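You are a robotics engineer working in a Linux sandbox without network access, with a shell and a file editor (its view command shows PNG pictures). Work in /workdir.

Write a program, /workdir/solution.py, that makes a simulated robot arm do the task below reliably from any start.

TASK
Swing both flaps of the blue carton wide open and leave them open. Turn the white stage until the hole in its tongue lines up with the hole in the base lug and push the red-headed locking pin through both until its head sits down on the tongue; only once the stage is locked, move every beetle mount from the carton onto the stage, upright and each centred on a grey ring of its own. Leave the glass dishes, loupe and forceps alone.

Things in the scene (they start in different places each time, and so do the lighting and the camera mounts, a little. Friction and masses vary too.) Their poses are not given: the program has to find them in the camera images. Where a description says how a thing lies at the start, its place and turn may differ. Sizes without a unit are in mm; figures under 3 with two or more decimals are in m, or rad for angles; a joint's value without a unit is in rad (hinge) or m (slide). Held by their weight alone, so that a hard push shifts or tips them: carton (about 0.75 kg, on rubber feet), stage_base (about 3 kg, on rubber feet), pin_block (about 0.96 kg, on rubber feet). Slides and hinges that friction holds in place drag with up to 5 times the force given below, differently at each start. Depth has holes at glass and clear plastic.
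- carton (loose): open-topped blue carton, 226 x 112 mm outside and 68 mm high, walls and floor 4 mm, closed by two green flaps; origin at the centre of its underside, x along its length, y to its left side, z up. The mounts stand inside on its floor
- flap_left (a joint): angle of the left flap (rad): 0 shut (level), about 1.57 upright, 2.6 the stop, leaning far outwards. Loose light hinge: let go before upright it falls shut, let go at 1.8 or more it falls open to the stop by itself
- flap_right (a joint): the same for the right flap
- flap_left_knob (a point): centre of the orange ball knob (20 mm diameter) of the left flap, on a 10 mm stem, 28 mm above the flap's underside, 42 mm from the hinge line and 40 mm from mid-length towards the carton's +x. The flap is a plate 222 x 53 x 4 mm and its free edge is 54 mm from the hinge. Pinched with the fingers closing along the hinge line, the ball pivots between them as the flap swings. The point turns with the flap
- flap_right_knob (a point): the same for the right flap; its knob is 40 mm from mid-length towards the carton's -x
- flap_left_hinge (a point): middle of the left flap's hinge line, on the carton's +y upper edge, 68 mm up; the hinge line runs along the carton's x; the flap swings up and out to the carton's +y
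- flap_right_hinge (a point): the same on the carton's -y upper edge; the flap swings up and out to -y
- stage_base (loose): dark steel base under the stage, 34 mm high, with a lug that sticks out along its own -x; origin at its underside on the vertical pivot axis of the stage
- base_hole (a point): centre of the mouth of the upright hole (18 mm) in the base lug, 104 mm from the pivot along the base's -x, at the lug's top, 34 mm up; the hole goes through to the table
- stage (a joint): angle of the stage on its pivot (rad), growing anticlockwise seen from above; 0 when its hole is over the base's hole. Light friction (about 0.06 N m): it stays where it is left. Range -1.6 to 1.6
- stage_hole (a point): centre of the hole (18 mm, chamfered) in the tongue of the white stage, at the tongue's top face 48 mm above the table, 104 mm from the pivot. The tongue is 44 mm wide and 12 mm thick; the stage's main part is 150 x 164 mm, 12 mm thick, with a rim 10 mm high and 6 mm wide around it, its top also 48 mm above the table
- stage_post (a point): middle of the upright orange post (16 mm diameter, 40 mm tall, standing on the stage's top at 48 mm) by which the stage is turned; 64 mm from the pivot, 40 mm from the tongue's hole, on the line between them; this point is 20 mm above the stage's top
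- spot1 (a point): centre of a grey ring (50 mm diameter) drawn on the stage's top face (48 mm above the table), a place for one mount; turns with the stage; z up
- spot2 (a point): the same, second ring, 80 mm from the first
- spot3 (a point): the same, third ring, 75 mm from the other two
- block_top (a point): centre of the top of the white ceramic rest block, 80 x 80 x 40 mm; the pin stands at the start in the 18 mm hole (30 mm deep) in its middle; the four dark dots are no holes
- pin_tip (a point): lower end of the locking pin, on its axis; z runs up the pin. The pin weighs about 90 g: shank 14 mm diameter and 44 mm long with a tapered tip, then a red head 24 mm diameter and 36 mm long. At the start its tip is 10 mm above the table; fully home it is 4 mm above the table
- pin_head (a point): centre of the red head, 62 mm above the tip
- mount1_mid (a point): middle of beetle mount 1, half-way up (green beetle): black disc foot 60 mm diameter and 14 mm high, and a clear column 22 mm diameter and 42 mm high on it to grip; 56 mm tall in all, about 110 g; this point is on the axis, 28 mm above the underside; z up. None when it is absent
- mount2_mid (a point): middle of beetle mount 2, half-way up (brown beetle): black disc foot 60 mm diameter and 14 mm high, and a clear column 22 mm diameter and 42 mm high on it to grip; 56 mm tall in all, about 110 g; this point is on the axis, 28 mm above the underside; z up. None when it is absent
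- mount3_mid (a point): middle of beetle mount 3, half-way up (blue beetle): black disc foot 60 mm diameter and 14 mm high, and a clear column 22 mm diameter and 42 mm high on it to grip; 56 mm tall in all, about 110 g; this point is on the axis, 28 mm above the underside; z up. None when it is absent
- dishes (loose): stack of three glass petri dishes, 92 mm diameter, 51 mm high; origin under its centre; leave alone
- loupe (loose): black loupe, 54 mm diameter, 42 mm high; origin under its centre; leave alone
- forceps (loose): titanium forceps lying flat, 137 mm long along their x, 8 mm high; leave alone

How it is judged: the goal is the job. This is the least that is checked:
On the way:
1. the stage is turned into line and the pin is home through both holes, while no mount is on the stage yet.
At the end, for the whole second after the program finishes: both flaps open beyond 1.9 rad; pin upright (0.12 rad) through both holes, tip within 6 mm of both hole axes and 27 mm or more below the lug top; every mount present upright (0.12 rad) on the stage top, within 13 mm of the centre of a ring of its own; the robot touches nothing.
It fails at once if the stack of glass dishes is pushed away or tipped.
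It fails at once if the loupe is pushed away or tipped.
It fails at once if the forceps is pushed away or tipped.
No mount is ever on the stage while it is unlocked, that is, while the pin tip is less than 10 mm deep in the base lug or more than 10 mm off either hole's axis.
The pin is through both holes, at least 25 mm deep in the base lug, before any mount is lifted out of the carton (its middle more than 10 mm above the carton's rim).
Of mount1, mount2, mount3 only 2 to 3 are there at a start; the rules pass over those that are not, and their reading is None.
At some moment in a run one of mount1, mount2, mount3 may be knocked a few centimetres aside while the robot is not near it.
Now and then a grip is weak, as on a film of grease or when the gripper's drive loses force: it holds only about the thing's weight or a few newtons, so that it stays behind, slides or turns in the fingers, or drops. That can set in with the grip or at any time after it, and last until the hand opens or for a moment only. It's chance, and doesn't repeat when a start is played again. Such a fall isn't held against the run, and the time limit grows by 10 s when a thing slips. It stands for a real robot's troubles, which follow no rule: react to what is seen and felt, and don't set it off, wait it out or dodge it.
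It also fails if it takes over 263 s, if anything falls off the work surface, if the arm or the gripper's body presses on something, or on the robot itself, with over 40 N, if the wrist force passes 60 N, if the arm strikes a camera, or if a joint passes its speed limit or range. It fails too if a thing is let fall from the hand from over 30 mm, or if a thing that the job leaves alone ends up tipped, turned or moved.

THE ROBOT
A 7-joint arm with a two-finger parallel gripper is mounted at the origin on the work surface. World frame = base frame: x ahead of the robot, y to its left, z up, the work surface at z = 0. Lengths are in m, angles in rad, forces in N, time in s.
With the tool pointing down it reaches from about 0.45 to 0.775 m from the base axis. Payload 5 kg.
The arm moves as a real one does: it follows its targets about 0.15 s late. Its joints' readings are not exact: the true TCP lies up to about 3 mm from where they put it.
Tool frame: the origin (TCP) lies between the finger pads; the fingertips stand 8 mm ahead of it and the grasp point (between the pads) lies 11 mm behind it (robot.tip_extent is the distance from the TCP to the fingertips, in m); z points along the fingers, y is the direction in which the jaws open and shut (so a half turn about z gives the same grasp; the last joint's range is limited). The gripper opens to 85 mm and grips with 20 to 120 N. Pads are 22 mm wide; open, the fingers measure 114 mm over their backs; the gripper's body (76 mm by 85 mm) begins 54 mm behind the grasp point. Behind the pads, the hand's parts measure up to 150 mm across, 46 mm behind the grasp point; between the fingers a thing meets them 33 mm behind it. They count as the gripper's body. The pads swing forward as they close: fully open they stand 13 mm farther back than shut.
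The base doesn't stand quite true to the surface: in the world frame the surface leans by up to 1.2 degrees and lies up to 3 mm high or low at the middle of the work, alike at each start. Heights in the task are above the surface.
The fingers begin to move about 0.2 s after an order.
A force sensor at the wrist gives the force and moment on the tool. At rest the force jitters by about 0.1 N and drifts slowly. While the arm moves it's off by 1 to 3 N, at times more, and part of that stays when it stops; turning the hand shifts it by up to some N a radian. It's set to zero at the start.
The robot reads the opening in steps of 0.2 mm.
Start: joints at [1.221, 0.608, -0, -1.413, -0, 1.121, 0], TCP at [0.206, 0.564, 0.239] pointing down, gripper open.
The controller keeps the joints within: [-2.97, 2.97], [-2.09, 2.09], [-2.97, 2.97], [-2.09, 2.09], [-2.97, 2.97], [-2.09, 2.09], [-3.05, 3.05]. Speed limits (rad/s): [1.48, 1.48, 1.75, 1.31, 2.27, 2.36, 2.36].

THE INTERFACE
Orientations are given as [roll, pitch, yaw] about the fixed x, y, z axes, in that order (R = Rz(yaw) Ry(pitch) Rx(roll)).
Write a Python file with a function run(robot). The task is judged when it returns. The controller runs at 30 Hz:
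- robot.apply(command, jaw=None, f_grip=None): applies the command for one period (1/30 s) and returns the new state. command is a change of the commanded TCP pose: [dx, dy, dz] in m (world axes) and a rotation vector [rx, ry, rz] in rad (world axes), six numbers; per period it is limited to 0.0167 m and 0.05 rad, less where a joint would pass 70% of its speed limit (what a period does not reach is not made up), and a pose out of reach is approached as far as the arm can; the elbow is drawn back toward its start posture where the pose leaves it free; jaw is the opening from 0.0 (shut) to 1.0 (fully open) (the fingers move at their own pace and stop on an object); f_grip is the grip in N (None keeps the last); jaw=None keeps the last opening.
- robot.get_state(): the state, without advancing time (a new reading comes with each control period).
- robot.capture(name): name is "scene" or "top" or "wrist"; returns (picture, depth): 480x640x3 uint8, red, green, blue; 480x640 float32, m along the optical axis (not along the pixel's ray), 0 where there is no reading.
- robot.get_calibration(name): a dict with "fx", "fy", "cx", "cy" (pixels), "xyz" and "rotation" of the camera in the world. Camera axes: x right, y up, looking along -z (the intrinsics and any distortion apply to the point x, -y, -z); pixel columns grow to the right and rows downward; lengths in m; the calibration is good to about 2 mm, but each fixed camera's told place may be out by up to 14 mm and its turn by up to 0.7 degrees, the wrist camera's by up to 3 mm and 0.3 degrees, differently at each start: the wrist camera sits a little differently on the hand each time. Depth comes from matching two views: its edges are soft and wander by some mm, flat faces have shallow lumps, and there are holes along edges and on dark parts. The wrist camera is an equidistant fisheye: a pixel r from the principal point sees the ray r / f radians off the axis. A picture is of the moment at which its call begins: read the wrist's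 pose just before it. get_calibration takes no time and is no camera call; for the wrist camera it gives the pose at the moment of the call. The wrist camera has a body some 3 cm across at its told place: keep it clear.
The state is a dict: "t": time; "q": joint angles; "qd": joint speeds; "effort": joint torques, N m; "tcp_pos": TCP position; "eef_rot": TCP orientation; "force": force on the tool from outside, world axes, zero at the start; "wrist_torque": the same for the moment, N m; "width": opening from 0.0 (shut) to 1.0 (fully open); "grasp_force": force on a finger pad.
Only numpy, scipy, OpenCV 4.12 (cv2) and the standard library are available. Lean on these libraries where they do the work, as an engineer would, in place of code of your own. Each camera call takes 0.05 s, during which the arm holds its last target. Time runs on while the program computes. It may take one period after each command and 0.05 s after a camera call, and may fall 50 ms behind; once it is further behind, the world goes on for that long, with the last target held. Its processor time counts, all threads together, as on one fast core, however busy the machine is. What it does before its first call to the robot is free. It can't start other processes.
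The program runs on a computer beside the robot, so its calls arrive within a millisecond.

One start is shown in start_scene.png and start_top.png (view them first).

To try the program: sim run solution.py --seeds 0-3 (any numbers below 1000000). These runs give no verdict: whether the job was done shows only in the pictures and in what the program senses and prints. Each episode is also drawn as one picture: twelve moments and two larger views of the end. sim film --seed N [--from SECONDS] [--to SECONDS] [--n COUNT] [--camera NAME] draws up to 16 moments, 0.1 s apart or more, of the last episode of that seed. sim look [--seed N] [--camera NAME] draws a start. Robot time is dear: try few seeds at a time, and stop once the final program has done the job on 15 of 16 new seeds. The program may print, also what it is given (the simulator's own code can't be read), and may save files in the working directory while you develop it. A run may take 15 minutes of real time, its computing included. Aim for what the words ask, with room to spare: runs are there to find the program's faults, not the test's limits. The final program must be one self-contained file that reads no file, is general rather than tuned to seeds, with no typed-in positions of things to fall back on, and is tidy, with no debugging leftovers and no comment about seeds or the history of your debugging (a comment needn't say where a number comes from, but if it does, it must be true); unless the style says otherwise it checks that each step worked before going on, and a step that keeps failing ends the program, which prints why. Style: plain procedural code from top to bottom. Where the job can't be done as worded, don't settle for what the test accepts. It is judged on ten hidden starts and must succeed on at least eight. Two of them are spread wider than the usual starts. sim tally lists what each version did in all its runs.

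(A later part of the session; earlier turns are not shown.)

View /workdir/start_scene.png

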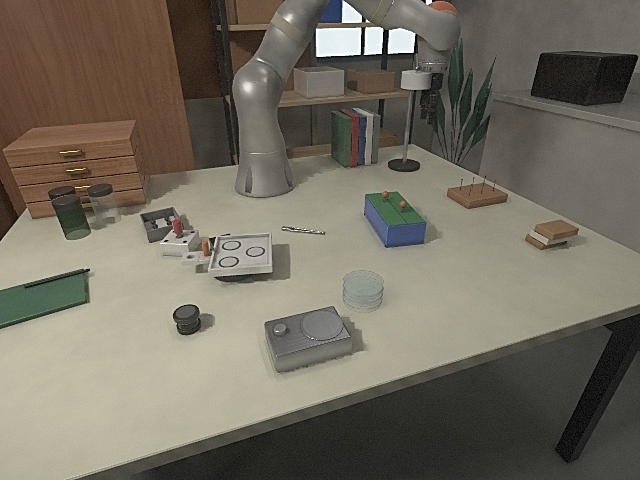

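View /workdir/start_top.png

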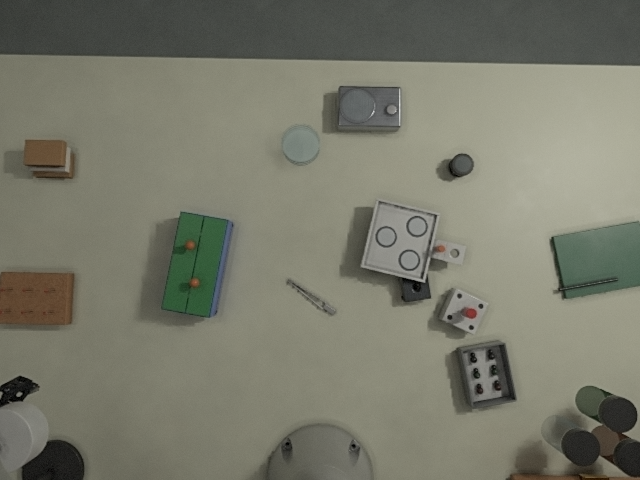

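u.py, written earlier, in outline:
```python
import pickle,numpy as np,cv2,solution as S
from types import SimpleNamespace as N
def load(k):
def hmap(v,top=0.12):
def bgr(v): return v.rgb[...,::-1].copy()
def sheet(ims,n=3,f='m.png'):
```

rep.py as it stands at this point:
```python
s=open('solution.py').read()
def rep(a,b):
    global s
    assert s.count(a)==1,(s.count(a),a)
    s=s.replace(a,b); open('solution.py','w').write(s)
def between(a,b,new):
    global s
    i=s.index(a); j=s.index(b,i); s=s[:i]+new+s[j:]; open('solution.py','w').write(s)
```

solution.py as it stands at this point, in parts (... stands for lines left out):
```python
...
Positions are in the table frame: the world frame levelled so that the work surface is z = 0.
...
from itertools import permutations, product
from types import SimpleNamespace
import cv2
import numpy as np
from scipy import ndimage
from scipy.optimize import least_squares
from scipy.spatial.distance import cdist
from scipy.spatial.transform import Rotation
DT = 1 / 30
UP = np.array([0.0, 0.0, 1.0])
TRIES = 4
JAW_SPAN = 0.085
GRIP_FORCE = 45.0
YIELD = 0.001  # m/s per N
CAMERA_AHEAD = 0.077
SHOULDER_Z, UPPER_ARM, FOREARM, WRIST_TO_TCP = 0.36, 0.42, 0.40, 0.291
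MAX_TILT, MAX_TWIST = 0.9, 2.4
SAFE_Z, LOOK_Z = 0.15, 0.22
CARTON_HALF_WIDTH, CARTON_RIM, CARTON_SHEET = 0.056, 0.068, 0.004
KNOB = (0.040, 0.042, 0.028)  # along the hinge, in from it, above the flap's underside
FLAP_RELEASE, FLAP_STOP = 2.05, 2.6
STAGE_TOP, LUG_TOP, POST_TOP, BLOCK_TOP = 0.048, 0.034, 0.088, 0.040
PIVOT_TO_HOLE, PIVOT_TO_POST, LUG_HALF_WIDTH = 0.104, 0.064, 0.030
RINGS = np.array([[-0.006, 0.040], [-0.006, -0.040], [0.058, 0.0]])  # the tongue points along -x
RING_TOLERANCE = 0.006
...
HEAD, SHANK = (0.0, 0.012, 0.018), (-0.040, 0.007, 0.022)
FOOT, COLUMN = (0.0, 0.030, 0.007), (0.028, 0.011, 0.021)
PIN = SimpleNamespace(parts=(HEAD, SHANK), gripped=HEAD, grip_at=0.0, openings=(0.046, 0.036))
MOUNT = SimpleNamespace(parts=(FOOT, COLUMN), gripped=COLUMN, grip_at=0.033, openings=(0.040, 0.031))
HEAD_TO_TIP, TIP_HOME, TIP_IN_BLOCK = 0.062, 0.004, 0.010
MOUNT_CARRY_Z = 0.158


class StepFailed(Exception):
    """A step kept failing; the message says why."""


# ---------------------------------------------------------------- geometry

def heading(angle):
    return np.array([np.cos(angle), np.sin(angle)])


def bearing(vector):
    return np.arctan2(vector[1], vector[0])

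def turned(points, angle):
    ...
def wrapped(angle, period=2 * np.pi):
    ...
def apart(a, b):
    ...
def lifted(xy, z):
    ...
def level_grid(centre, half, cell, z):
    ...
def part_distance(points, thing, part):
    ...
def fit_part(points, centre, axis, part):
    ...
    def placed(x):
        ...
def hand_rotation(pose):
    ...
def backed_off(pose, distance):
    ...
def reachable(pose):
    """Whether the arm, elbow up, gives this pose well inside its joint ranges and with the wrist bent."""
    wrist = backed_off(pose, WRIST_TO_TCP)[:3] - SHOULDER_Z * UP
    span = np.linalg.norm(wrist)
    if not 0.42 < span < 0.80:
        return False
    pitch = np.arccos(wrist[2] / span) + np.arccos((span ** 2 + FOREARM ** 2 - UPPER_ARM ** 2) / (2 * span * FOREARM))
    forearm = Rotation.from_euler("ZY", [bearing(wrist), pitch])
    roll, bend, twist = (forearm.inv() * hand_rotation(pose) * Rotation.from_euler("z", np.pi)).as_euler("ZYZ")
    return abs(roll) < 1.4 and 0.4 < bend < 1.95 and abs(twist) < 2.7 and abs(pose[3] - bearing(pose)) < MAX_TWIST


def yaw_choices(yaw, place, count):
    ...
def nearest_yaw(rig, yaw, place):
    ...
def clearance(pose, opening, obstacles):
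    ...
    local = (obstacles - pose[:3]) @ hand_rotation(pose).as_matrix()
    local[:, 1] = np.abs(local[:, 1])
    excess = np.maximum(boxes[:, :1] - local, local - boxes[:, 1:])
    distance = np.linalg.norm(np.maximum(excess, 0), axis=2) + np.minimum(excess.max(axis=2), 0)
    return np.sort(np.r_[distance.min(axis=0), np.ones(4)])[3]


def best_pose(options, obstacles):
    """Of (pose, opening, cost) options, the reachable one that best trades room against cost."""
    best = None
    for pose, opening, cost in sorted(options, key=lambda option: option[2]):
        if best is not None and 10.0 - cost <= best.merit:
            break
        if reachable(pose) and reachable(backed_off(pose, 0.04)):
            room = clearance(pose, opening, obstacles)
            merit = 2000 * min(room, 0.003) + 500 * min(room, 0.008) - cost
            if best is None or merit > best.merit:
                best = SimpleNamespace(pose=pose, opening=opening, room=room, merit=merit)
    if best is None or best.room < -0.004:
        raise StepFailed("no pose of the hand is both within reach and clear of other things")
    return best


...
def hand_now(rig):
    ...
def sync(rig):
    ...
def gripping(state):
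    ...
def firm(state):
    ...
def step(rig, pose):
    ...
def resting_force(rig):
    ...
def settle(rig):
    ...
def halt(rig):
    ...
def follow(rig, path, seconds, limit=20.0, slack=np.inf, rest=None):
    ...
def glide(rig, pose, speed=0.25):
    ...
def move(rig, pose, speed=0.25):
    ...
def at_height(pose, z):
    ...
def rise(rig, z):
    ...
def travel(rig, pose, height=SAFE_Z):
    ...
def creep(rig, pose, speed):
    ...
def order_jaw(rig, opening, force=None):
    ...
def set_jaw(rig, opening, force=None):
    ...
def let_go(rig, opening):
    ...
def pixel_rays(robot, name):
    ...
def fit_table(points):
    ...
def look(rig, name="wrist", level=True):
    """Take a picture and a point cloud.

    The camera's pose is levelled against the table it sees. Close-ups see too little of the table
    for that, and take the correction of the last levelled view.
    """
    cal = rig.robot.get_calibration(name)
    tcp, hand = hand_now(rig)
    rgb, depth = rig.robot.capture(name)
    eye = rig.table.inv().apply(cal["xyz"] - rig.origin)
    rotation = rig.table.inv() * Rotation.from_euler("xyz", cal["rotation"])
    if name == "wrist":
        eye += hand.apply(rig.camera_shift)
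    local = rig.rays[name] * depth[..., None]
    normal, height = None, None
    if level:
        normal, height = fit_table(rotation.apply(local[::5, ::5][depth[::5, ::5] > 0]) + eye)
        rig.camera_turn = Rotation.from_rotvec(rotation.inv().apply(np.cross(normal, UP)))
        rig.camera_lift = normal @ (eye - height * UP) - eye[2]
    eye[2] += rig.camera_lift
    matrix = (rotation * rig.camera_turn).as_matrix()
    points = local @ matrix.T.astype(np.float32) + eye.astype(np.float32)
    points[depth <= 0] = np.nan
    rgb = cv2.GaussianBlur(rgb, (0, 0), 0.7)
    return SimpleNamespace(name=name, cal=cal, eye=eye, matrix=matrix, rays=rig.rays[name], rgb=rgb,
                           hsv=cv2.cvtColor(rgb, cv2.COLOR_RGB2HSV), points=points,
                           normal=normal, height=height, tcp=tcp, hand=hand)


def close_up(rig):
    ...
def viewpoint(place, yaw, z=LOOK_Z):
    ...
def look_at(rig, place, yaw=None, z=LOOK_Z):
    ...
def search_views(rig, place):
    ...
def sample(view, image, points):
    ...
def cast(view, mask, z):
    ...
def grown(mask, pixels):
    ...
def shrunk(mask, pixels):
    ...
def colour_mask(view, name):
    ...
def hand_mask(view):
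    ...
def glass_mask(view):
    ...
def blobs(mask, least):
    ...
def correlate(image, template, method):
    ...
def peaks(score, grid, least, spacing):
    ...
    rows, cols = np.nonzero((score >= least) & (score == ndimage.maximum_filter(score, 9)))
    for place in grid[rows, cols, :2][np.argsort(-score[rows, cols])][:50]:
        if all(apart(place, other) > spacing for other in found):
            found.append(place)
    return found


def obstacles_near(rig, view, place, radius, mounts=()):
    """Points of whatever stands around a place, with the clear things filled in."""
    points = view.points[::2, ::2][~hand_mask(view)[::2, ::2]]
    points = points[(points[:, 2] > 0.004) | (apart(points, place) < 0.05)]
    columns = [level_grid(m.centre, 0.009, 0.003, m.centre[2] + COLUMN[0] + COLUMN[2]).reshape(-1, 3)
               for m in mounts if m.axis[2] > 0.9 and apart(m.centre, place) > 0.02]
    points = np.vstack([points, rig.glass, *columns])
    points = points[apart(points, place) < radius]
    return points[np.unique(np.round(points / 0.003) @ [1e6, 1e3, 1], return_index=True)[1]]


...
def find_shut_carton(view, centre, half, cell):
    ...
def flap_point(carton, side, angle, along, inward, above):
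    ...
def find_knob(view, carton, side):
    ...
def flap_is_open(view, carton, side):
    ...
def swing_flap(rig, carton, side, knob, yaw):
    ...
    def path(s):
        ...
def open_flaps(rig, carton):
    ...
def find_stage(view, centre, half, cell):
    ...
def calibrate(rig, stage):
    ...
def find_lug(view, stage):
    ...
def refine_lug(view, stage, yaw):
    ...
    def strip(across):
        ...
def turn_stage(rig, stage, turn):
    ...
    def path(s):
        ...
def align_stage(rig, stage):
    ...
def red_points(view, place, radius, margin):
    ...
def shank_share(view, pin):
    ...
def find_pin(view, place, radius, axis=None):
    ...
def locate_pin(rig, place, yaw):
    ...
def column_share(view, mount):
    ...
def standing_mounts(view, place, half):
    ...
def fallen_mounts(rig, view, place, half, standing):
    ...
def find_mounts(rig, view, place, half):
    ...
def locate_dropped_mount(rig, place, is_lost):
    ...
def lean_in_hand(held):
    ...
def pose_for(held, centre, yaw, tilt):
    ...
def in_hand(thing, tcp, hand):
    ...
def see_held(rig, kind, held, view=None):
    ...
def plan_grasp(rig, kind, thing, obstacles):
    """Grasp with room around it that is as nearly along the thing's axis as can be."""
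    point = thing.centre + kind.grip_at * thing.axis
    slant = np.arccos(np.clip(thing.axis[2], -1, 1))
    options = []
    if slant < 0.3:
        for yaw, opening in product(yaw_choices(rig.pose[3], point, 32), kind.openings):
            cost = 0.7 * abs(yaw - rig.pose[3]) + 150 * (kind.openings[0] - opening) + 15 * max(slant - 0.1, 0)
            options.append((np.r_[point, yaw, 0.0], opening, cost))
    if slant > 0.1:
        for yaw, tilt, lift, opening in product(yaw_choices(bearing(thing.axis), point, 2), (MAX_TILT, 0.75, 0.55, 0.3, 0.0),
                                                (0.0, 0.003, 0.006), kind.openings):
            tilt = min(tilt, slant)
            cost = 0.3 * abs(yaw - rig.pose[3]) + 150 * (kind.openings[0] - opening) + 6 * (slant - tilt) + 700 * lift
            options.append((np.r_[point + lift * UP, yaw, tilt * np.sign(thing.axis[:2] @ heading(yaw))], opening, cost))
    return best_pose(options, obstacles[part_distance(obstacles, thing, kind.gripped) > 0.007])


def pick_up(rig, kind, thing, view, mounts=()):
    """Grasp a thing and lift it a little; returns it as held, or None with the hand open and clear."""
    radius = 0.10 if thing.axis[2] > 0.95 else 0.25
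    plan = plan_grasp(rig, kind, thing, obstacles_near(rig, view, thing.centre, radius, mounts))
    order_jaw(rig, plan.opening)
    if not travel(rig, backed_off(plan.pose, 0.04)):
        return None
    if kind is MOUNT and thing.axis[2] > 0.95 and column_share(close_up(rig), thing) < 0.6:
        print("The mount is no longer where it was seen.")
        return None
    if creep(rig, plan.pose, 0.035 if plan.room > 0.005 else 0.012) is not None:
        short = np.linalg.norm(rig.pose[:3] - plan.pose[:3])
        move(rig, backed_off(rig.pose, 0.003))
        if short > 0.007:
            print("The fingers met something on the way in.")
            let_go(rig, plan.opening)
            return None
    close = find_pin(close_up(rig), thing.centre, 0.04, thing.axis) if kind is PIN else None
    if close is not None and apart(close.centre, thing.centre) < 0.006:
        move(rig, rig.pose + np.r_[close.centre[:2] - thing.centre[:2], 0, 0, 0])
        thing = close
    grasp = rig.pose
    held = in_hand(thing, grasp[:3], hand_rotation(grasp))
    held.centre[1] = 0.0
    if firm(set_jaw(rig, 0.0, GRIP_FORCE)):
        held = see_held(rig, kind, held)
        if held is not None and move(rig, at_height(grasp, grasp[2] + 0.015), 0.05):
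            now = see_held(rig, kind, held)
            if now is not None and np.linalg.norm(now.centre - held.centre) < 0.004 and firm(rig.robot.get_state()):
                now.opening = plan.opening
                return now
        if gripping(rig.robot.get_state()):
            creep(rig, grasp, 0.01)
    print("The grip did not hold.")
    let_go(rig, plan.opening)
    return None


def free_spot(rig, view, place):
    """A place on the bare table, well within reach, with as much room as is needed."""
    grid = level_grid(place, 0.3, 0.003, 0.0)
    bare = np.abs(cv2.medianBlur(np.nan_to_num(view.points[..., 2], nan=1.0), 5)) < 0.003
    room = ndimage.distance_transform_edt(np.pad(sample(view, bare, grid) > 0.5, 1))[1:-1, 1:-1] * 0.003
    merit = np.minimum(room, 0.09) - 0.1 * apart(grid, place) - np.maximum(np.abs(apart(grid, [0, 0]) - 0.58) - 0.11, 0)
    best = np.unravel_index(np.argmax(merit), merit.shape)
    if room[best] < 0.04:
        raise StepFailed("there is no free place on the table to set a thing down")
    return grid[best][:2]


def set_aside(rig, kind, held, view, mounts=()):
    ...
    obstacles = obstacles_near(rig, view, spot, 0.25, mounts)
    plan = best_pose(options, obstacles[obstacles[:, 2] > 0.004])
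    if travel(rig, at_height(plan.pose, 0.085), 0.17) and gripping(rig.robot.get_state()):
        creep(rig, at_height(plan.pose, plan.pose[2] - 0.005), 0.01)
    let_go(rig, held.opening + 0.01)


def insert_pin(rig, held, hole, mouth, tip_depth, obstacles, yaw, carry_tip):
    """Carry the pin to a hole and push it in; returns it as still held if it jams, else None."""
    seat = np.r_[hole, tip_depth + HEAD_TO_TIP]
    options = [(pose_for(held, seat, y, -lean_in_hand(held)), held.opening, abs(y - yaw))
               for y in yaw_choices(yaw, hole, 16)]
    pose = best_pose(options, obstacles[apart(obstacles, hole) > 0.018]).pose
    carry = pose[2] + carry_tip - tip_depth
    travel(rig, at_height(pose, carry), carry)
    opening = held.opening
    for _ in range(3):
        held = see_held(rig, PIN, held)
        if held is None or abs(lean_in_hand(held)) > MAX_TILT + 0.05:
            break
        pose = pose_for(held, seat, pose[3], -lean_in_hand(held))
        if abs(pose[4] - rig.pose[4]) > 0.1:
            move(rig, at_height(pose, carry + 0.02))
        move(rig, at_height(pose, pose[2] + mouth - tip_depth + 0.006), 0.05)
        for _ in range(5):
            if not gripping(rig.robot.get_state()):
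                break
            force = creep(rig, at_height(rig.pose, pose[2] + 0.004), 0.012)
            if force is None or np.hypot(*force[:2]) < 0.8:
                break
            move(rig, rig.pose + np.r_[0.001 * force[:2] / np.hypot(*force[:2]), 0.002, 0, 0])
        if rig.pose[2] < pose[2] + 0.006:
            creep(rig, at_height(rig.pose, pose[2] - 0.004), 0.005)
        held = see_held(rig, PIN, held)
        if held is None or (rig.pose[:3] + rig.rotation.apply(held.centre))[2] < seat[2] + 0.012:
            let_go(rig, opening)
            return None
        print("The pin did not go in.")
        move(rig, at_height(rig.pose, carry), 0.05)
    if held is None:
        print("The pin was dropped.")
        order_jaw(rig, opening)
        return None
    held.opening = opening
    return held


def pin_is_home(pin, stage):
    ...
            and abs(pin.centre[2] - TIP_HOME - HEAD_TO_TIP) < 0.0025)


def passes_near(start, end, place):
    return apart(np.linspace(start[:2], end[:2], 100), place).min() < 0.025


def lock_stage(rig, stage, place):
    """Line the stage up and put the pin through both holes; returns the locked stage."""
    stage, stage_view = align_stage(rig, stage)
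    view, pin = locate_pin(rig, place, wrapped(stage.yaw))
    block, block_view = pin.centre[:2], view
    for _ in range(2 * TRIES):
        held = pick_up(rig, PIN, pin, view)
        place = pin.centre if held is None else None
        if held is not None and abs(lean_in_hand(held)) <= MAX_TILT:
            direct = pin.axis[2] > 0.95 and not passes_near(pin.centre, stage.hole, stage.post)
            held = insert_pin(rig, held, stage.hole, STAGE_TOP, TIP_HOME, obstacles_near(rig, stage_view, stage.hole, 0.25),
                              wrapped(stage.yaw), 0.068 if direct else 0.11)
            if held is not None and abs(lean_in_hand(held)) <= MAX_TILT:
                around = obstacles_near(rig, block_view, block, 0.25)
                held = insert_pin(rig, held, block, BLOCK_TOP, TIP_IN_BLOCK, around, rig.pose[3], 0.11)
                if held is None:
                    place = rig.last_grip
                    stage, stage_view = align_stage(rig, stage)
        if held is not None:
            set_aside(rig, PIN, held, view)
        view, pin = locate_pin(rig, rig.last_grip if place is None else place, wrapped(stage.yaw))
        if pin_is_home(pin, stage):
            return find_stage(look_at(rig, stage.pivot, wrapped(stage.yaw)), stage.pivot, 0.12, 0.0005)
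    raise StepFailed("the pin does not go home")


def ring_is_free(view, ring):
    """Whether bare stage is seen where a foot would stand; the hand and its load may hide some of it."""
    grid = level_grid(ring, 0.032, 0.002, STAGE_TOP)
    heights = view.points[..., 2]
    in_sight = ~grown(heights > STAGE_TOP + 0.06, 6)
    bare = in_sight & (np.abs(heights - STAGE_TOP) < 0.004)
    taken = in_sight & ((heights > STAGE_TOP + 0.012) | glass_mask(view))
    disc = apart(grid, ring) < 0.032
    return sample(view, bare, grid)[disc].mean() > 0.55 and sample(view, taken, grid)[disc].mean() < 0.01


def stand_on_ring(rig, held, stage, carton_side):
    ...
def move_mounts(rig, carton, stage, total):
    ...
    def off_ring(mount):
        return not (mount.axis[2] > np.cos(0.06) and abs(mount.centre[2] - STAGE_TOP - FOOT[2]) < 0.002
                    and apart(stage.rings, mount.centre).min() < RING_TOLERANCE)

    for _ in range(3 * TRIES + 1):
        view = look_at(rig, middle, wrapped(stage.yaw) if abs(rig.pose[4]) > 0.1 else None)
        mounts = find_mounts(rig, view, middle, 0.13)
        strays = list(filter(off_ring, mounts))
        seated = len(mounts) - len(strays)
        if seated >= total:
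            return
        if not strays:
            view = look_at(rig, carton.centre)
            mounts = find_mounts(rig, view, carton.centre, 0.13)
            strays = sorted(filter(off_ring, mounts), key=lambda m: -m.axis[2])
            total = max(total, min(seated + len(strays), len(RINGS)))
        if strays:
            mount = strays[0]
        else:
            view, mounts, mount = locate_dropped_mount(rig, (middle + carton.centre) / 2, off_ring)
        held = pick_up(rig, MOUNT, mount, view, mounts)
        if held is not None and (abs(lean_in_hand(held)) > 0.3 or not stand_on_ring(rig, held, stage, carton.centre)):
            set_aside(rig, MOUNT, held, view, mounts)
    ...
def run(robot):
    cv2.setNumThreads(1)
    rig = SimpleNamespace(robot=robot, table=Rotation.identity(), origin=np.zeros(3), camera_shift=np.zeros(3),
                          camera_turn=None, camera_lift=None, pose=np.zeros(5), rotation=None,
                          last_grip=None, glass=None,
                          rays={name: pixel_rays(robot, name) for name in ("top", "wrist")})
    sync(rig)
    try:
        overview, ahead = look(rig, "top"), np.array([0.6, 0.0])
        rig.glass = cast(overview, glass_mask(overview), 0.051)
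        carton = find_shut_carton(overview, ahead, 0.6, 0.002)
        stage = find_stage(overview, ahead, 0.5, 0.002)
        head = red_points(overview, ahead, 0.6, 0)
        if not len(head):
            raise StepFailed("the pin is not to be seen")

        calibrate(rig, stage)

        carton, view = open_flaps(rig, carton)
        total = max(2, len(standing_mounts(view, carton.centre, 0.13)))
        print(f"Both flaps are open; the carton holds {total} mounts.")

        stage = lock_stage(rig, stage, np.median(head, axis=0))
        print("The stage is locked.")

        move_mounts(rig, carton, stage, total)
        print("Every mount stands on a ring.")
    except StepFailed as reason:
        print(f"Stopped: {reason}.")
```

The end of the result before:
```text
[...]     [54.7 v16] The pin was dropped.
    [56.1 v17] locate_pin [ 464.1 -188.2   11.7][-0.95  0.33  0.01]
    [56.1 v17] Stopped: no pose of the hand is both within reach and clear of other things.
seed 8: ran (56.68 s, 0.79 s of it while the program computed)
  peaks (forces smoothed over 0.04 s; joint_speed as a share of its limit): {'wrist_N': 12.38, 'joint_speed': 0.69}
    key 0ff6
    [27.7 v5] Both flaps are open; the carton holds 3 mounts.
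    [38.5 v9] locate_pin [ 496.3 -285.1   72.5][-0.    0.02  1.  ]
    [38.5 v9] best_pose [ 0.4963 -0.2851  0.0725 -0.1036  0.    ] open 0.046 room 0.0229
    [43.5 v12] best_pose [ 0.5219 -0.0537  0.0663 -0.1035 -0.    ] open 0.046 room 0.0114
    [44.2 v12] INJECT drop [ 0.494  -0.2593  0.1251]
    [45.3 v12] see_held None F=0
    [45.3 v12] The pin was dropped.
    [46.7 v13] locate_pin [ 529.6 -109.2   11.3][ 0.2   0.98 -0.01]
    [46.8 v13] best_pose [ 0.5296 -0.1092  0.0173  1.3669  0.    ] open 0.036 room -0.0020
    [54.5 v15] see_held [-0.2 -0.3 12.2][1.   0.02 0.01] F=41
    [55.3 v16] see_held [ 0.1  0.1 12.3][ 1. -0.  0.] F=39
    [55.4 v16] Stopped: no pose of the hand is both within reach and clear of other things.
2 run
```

```bash
cd /workdir; python3 -c "
from u import *
l,v=load('25a3'); l2,w=load('0ff6'); sheet([bgr(v[17]),bgr(w[13]),bgr(w[16]),hmap(v[17]),hmap(w[13]),hmap(w[16])])"; sim film --seed 8 --from 44.1 --to 46.4 --n 12 --camera wrist
```

View /workdir/m.png

```text
picture: /workdir/pics/part_1_8.png
```

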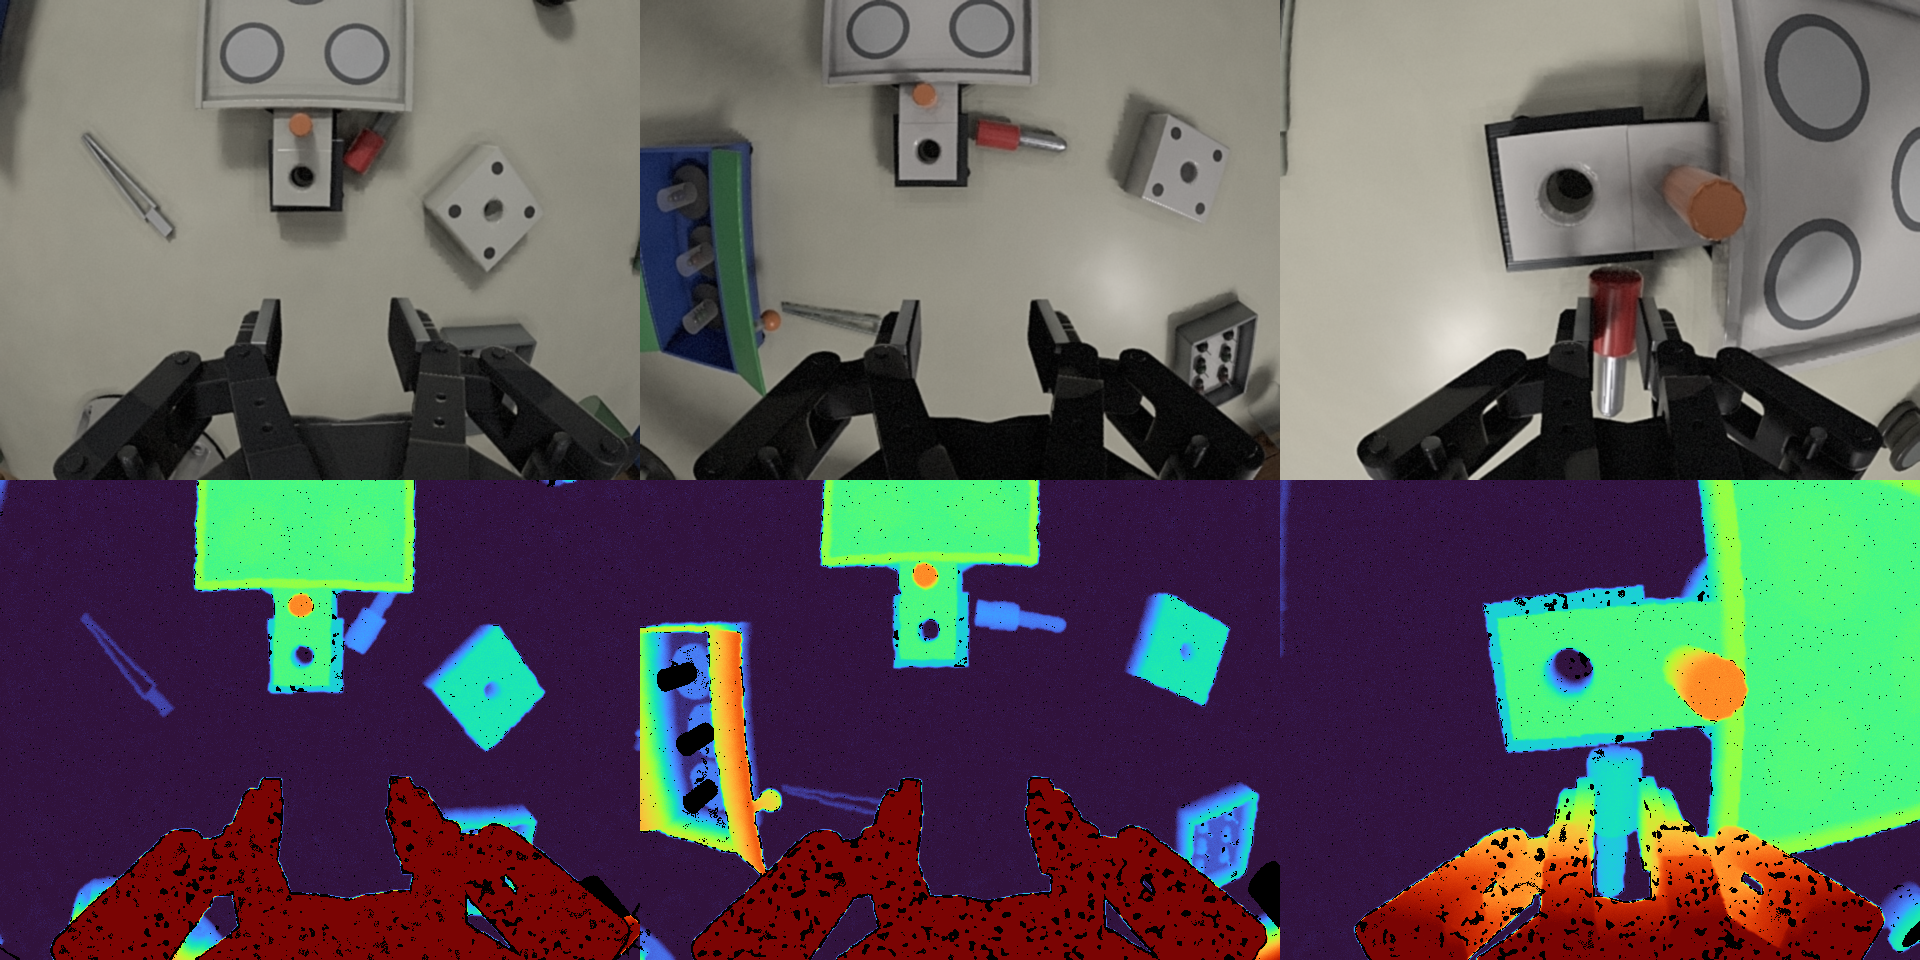

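```bash
cd /workdir; cat > t3.py <<'E'
from u import *
l,w=load('0ff6')
rig=N(glass=S.cast(w[0],S.glass_mask(w[0]),.051),pose=np.array([.53,-.109,.04,1.367,0]))
sp=S.free_spot(rig,w[13],rig.pose[:2]); print(sp,np.hypot(*sp))
ob=S.obstacles_near(rig,w[13],sp,.25); ob=ob[ob[:,2]>.004]
for y in S.yaw_choices(0,sp,6):
    p=np.r_[sp,.024,y,0]; print(y,S.reachable(p),S.clearance(p,.036,ob))
print(ob[S.apart(ob,sp)<.06][:20], rig.glass[S.apart(rig.glass,[.5,0])<.3][::40])
E
python3 t3.py
```

```text
[0.467 0.062] 0.4710976544199727
-1.6653345369377348e-16 True -0.015765110135078454
1.0471975511965976 True -0.007018187701702122
2.0943951023931953 True -0.009316294046439341
3.1415926535897936 False -0.01576511013507844
-2.0943951023931953 True -0.007018187701702122
-1.047197551196598 True -0.009316294046439355
[[0.4256 0.1053 0.093 ]
 [0.427  0.1053 0.0958]
 [0.4296 0.1033 0.0939]
 [0.4278 0.104  0.0938]
 [0.4303 0.1043 0.0953]
 [0.4303 0.1066 0.095 ]
 [0.4331 0.1021 0.0938]
 [0.4322 0.1035 0.0956]
 [0.4318 0.1063 0.0945]
 [0.4313 0.1095 0.0931]
 [0.4357 0.1024 0.0917]
 [0.4342 0.1025 0.0961]
 [0.4353 0.1052 0.0943]
 [0.4341 0.1047 0.0958]
 [0.4358 0.1113 0.0909]
 [0.4375 0.1019 0.0916]
 [0.4394 0.1006 0.0962]
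 [0.4379 0.1037 0.0883]
 [0.4389 0.106  0.0944]
 [0.4389 0.1036 0.0948]] [[0.7933 0.063  0.051 ]
 [0.7857 0.0792 0.051 ]
 [0.7802 0.1048 0.051 ]
 [0.7784 0.0814 0.051 ]
 [0.7765 0.0649 0.051 ]
 [0.7744 0.0532 0.051 ]
 [0.7722 0.0484 0.051 ]
 [0.7699 0.046  0.051 ]
 [0.7675 0.0436 0.051 ]
 [0.7604 0.1323 0.051 ]
 [0.7581 0.1275 0.051 ]
 [0.7559 0.1228 0.051 ]
 [0.7536 0.1181 0.051 ]
 [0.7514 0.1133 0.051 ]
 [0.7492 0.1063 0.051 ]
 [0.747  0.0992 0.051 ]
 [0.7449 0.0898 0.051 ]
 [0.7427 0.0804 0.051 ]
 [0.7407 0.0687 0.051 ]
 [0.7387 0.0546 0.051 ]
 [0.7324 0.1128 0.051 ]
 [0.7306 0.0895 0.051 ]
 [0.729  0.0614 0.051 ]
 [0.7237 0.0846 0.051 ]
 [0.7189 0.0845 0.051 ]]
```

```bash
cd /workdir; python3 - <<'E'
from rep import *
rep("abs(roll) < 1.4 and 0.4 < bend < 1.95 and abs(twist) < 2.7 and abs(pose[3] - bearing(pose)) < MAX_TWIST",
    "(bend * np.cos(roll) > 0.2 and bend < 1.95 and abs(twist) < 2.7\n            and abs(pose[3] - bearing(pose)) < MAX_TWIST)")
rep('''def best_pose(options, obstacles):
''','''def best_pose(options, obstacles, least_room=-0.004):
''')
rep("best.room < -0.004","best.room < least_room")
rep('''        raise StepFailed("no pose of the hand is both within reach and clear of other things")
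''','''        raise NoRoom("no pose of the hand is both within reach and clear of other things")
''')
rep('''message says why."""
''','''message says why."""


class NoRoom(StepFailed):
    """The hand can't get to where a step needs it."""
''')
rep('''    return SimpleNamespace(name=name, cal=cal, eye=eye, matrix=matrix, rays=rig.rays[name], rgb=rgb,
                           hsv=cv2.cvtColor(rgb, cv2.COLOR_RGB2HSV), points=points,
                           normal=normal, height=height, tcp=tcp, hand=hand)
''','''    view = SimpleNamespace(name=name, cal=cal, eye=eye, matrix=matrix, rays=rig.rays[name], rgb=rgb,
                           hsv=cv2.cvtColor(rgb, cv2.COLOR_RGB2HSV), points=points,
                           normal=normal, height=height, tcp=tcp, hand=hand)
    if level and name == "wrist":
        rig.seen.append(scenery(view))
    return view
''')
between('def obstacles_near','# -------','''def scenery(view):
    """A thinned cloud of the table and what stands on it, without the hand and its load."""
    points = view.points[::2, ::2][~hand_mask(view)[::2, ::2]]
    return points[(points[:, 2] < 0.115) & (apart(points, view.eye) < 0.35)]


def obstacles_near(rig, points, place, radius, mounts=()):
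    """Those of the points that could be in the way around a place, with the clear things filled in."""
    points = points[(points[:, 2] > 0.005) | (apart(points, place) < 0.05)]
    columns = [level_grid(m.centre, 0.009, 0.003, m.centre[2] + COLUMN[0] + COLUMN[2]).reshape(-1, 3)
               for m in mounts if m.axis[2] > 0.9 and apart(m.centre, place) > 0.02]
    points = np.vstack([points, rig.glass, *columns])
    points = points[apart(points, place) < radius]
    return points[np.unique(np.round(points / 0.003) @ [1e6, 1e3, 1], return_index=True)[1]]


''')
between('def free_spot','def insert_pin','''def free_spots(rig, points, place):
    """Roomy places on the bare table that are well within reach and near a place, best first."""
    cell = 0.005
    grid = level_grid(place, 0.4, cell, 0.0)
    edges = [np.r_[ticks, ticks[-1] + cell] - cell / 2 for ticks in (grid[:, 0, 0], grid[0, :, 1])]
    points = np.vstack([points, rig.glass])
    raised = points[:, 2] > 0.004
    table, things = (np.histogram2d(*points[which, :2].T, edges)[0] for which in (~raised, raised))
    bare = ndimage.binary_closing(table > 0, iterations=2) & (things <= 0.1 * table)
    room = ndimage.distance_transform_edt(bare) * cell
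    awkward = np.maximum(np.abs(apart(grid, [0, 0]) - 0.58) - 0.10, 0)
    merit = np.minimum(room, 0.09) - 0.07 * apart(grid, place) - 0.7 * awkward
    return peaks(np.where(room > 0.05, merit, -1.0), grid, -0.5, 0.05)[:3]


def set_aside(rig, kind, held):
    """Set a thing down on the bare table: a mount on its foot if it can be, else lying across the arm."""
    lean = lean_in_hand(held)
    stands = kind is MOUNT and abs(lean) < MAX_TILT + 0.6
    tilt = np.clip(-lean, -MAX_TILT, MAX_TILT) if stands else rig.pose[4]
    slant = lean + tilt
    height = max(radius * abs(np.sin(slant)) + half * abs(np.cos(slant)) - offset * np.cos(slant)
                 for offset, radius, half in kind.parts)
    points = np.vstack(rig.seen)
    options = [(pose_for(held, np.r_[spot, height], yaw, tilt), held.opening + 0.01,
                rank + 4 * abs(np.cos(yaw - bearing(spot))) + 0.3 * abs(yaw - rig.pose[3]))
               for rank, spot in enumerate(free_spots(rig, points, rig.pose[:2]))
               for yaw in yaw_choices(bearing(spot), spot, 12)]
    plan = best_pose(options, obstacles_near(rig, points[points[:, 2] > 0.01], rig.pose, 0.6))
    if travel(rig, at_height(plan.pose, 0.085), 0.17) and gripping(rig.robot.get_state()):
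        creep(rig, at_height(plan.pose, plan.pose[2] - 0.005), 0.012)
    let_go(rig, held.opening + 0.01)


def drag_out(rig, pin, view):
    """Press the shut fingertips on a hemmed-in pin's head and pull it to where there is room; returns that place."""
    obstacles = obstacles_near(rig, scenery(view), pin.centre, 0.2)
    obstacles = obstacles[(obstacles[:, 2] > pin.centre[2] - HEAD[1] + 0.005)
                          & (np.minimum(*(part_distance(obstacles, pin, part) for part in PIN.parts)) > 0.005)]
    if not len(obstacles):
        raise StepFailed("the pin lies out of reach")

    def merit(angle):
        track = pin.centre[:2] + np.outer([0.02, 0.04, 0.07], heading(angle))
        return cdist(track, obstacles[:, :2]).min(axis=1).mean() + 0.02 * abs(heading(angle) @ pin.axis[:2])

    pull = np.r_[0.07 * heading(max(np.arange(24) * np.pi / 12, key=merit)), 0, 0, 0]
    touch = pin.centre + (HEAD[1] + rig.robot.tip_extent) * UP
    pose = best_pose([(np.r_[touch, yaw, 0.0], 0.0, 0.3 * abs(yaw - rig.pose[3]))
                      for yaw in yaw_choices(0.0, touch, 16)], obstacles).pose
    order_jaw(rig, 0.0, GRIP_FORCE)
    if travel(rig, backed_off(pose, 0.05)) and creep(rig, backed_off(pose, 0.007), 0.015) is None:
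        rest = resting_force(rig)
        creep(rig, backed_off(pose, -0.005), 0.005)
        start = rig.pose
        follow(rig, lambda s: start + s * pull, 3.0, 25.0, 7.0, rest)
    glide(rig, backed_off(rig.pose, 0.04), 0.05)
    return pin.centre[:2] + pull[:2] / 2


''')
rep("obstacles_near(rig, view, thing.centre, radius, mounts)","obstacles_near(rig, scenery(view), thing.centre, radius, mounts)")
rep('''    return best_pose(options, obstacles[part_distance(obstacles, thing, kind.gripped) > 0.007])
''','''    least_room = 0.0 if kind is PIN and slant > 1.0 else -0.004
    return best_pose(options, obstacles[part_distance(obstacles, thing, kind.gripped) > 0.007], least_room)
''')
between('def lock_stage','def ring_is_free','''def lock_stage(rig, stage, place):
    """Line the stage up and put the pin through both holes; returns the locked stage."""
    stage, view = align_stage(rig, stage)
    around_hole = obstacles_near(rig, scenery(view), stage.hole, 0.25)
    view, pin = locate_pin(rig, place, wrapped(stage.yaw))
    block = pin.centre[:2]
    around_block = obstacles_near(rig, scenery(view), block, 0.25)
    for _ in range(2 * TRIES):
        try:
            held, place = pick_up(rig, PIN, pin, view), pin.centre
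        except NoRoom:
            print("There is no room to grasp the pin.")
            held, place = None, drag_out(rig, pin, view)
        if held is not None and abs(lean_in_hand(held)) <= MAX_TILT:
            direct = apart(pin.centre, block) < 0.01 and not passes_near(block, stage.hole, stage.post)
            held = insert_pin(rig, held, stage.hole, STAGE_TOP, TIP_HOME, around_hole, 0.068 if direct else 0.11)
            place = rig.last_grip
            if held is not None and abs(lean_in_hand(held)) <= MAX_TILT:
                held = insert_pin(rig, held, block, BLOCK_TOP, TIP_IN_BLOCK, around_block, 0.11)
                place = rig.last_grip
                if held is None:
                    stage, _ = align_stage(rig, stage)
        if held is not None:
            set_aside(rig, PIN, held)
            place = rig.last_grip
        view, pin = locate_pin(rig, place, wrapped(stage.yaw))
        if pin_is_home(pin, stage):
            return find_stage(look_at(rig, stage.pivot, wrapped(stage.yaw)), stage.pivot, 0.12, 0.0005)
    raise StepFailed("the pin does not go home")


''')
rep("obstacles, yaw, carry_tip):","obstacles, carry_tip):")
rep('''held.opening, abs(y - yaw))
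               for y in yaw_choices(yaw, hole, 16)]''','''held.opening, 0.7 * abs(y - rig.pose[3]))
               for y in yaw_choices(rig.pose[3], hole, 16)]''')
rep("set_aside(rig, MOUNT, held, view, mounts)","set_aside(rig, MOUNT, held)")
rep("last_grip=None, glass=None,","last_grip=None, glass=None, seen=[],")
E
cat > t3.py <<'E'
from u import *
import time
l,w=load('0ff6')
rig=N(glass=S.cast(w[0],S.glass_mask(w[0]),.051),pose=np.array([.53,-.109,.04,1.367,0]))
P=np.vstack([S.scenery(v) for v in w[1:] if v.normal is not None]); t=time.time()
sp=S.free_spots(rig,P,rig.pose[:2]); print(sp,time.time()-t)
ob=S.obstacles_near(rig,P[P[:,2]>.01],rig.pose,.6); print(len(ob),time.time()-t)
im=np.zeros((700,1200,3),'u1')
for Q,c in((P[P[:,2]<.004],(60,60,60)),(P[P[:,2]>.004],(0,200,255))):
    r=((.95-Q[:,0])*1000).astype(int);cc=((.6-Q[:,1])*1000).astype(int);k=(r>=0)&(r<700)&(cc>=0)&(cc<1200); im[r[k],cc[k]]=c
for s in sp: cv2.circle(im,(int((.6-s[1])*1000),int((.95-s[0])*1000)),30,(0,255,0),2)
cv2.imwrite('m.png',im)
E
python3 t3.py
```

View /workdir/m.png

```text
[array([ 0.63 , -0.254]), array([ 0.41 , -0.419]), array([ 0.445, -0.169])] 0.35879015922546387
42855 0.38938283920288086
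```

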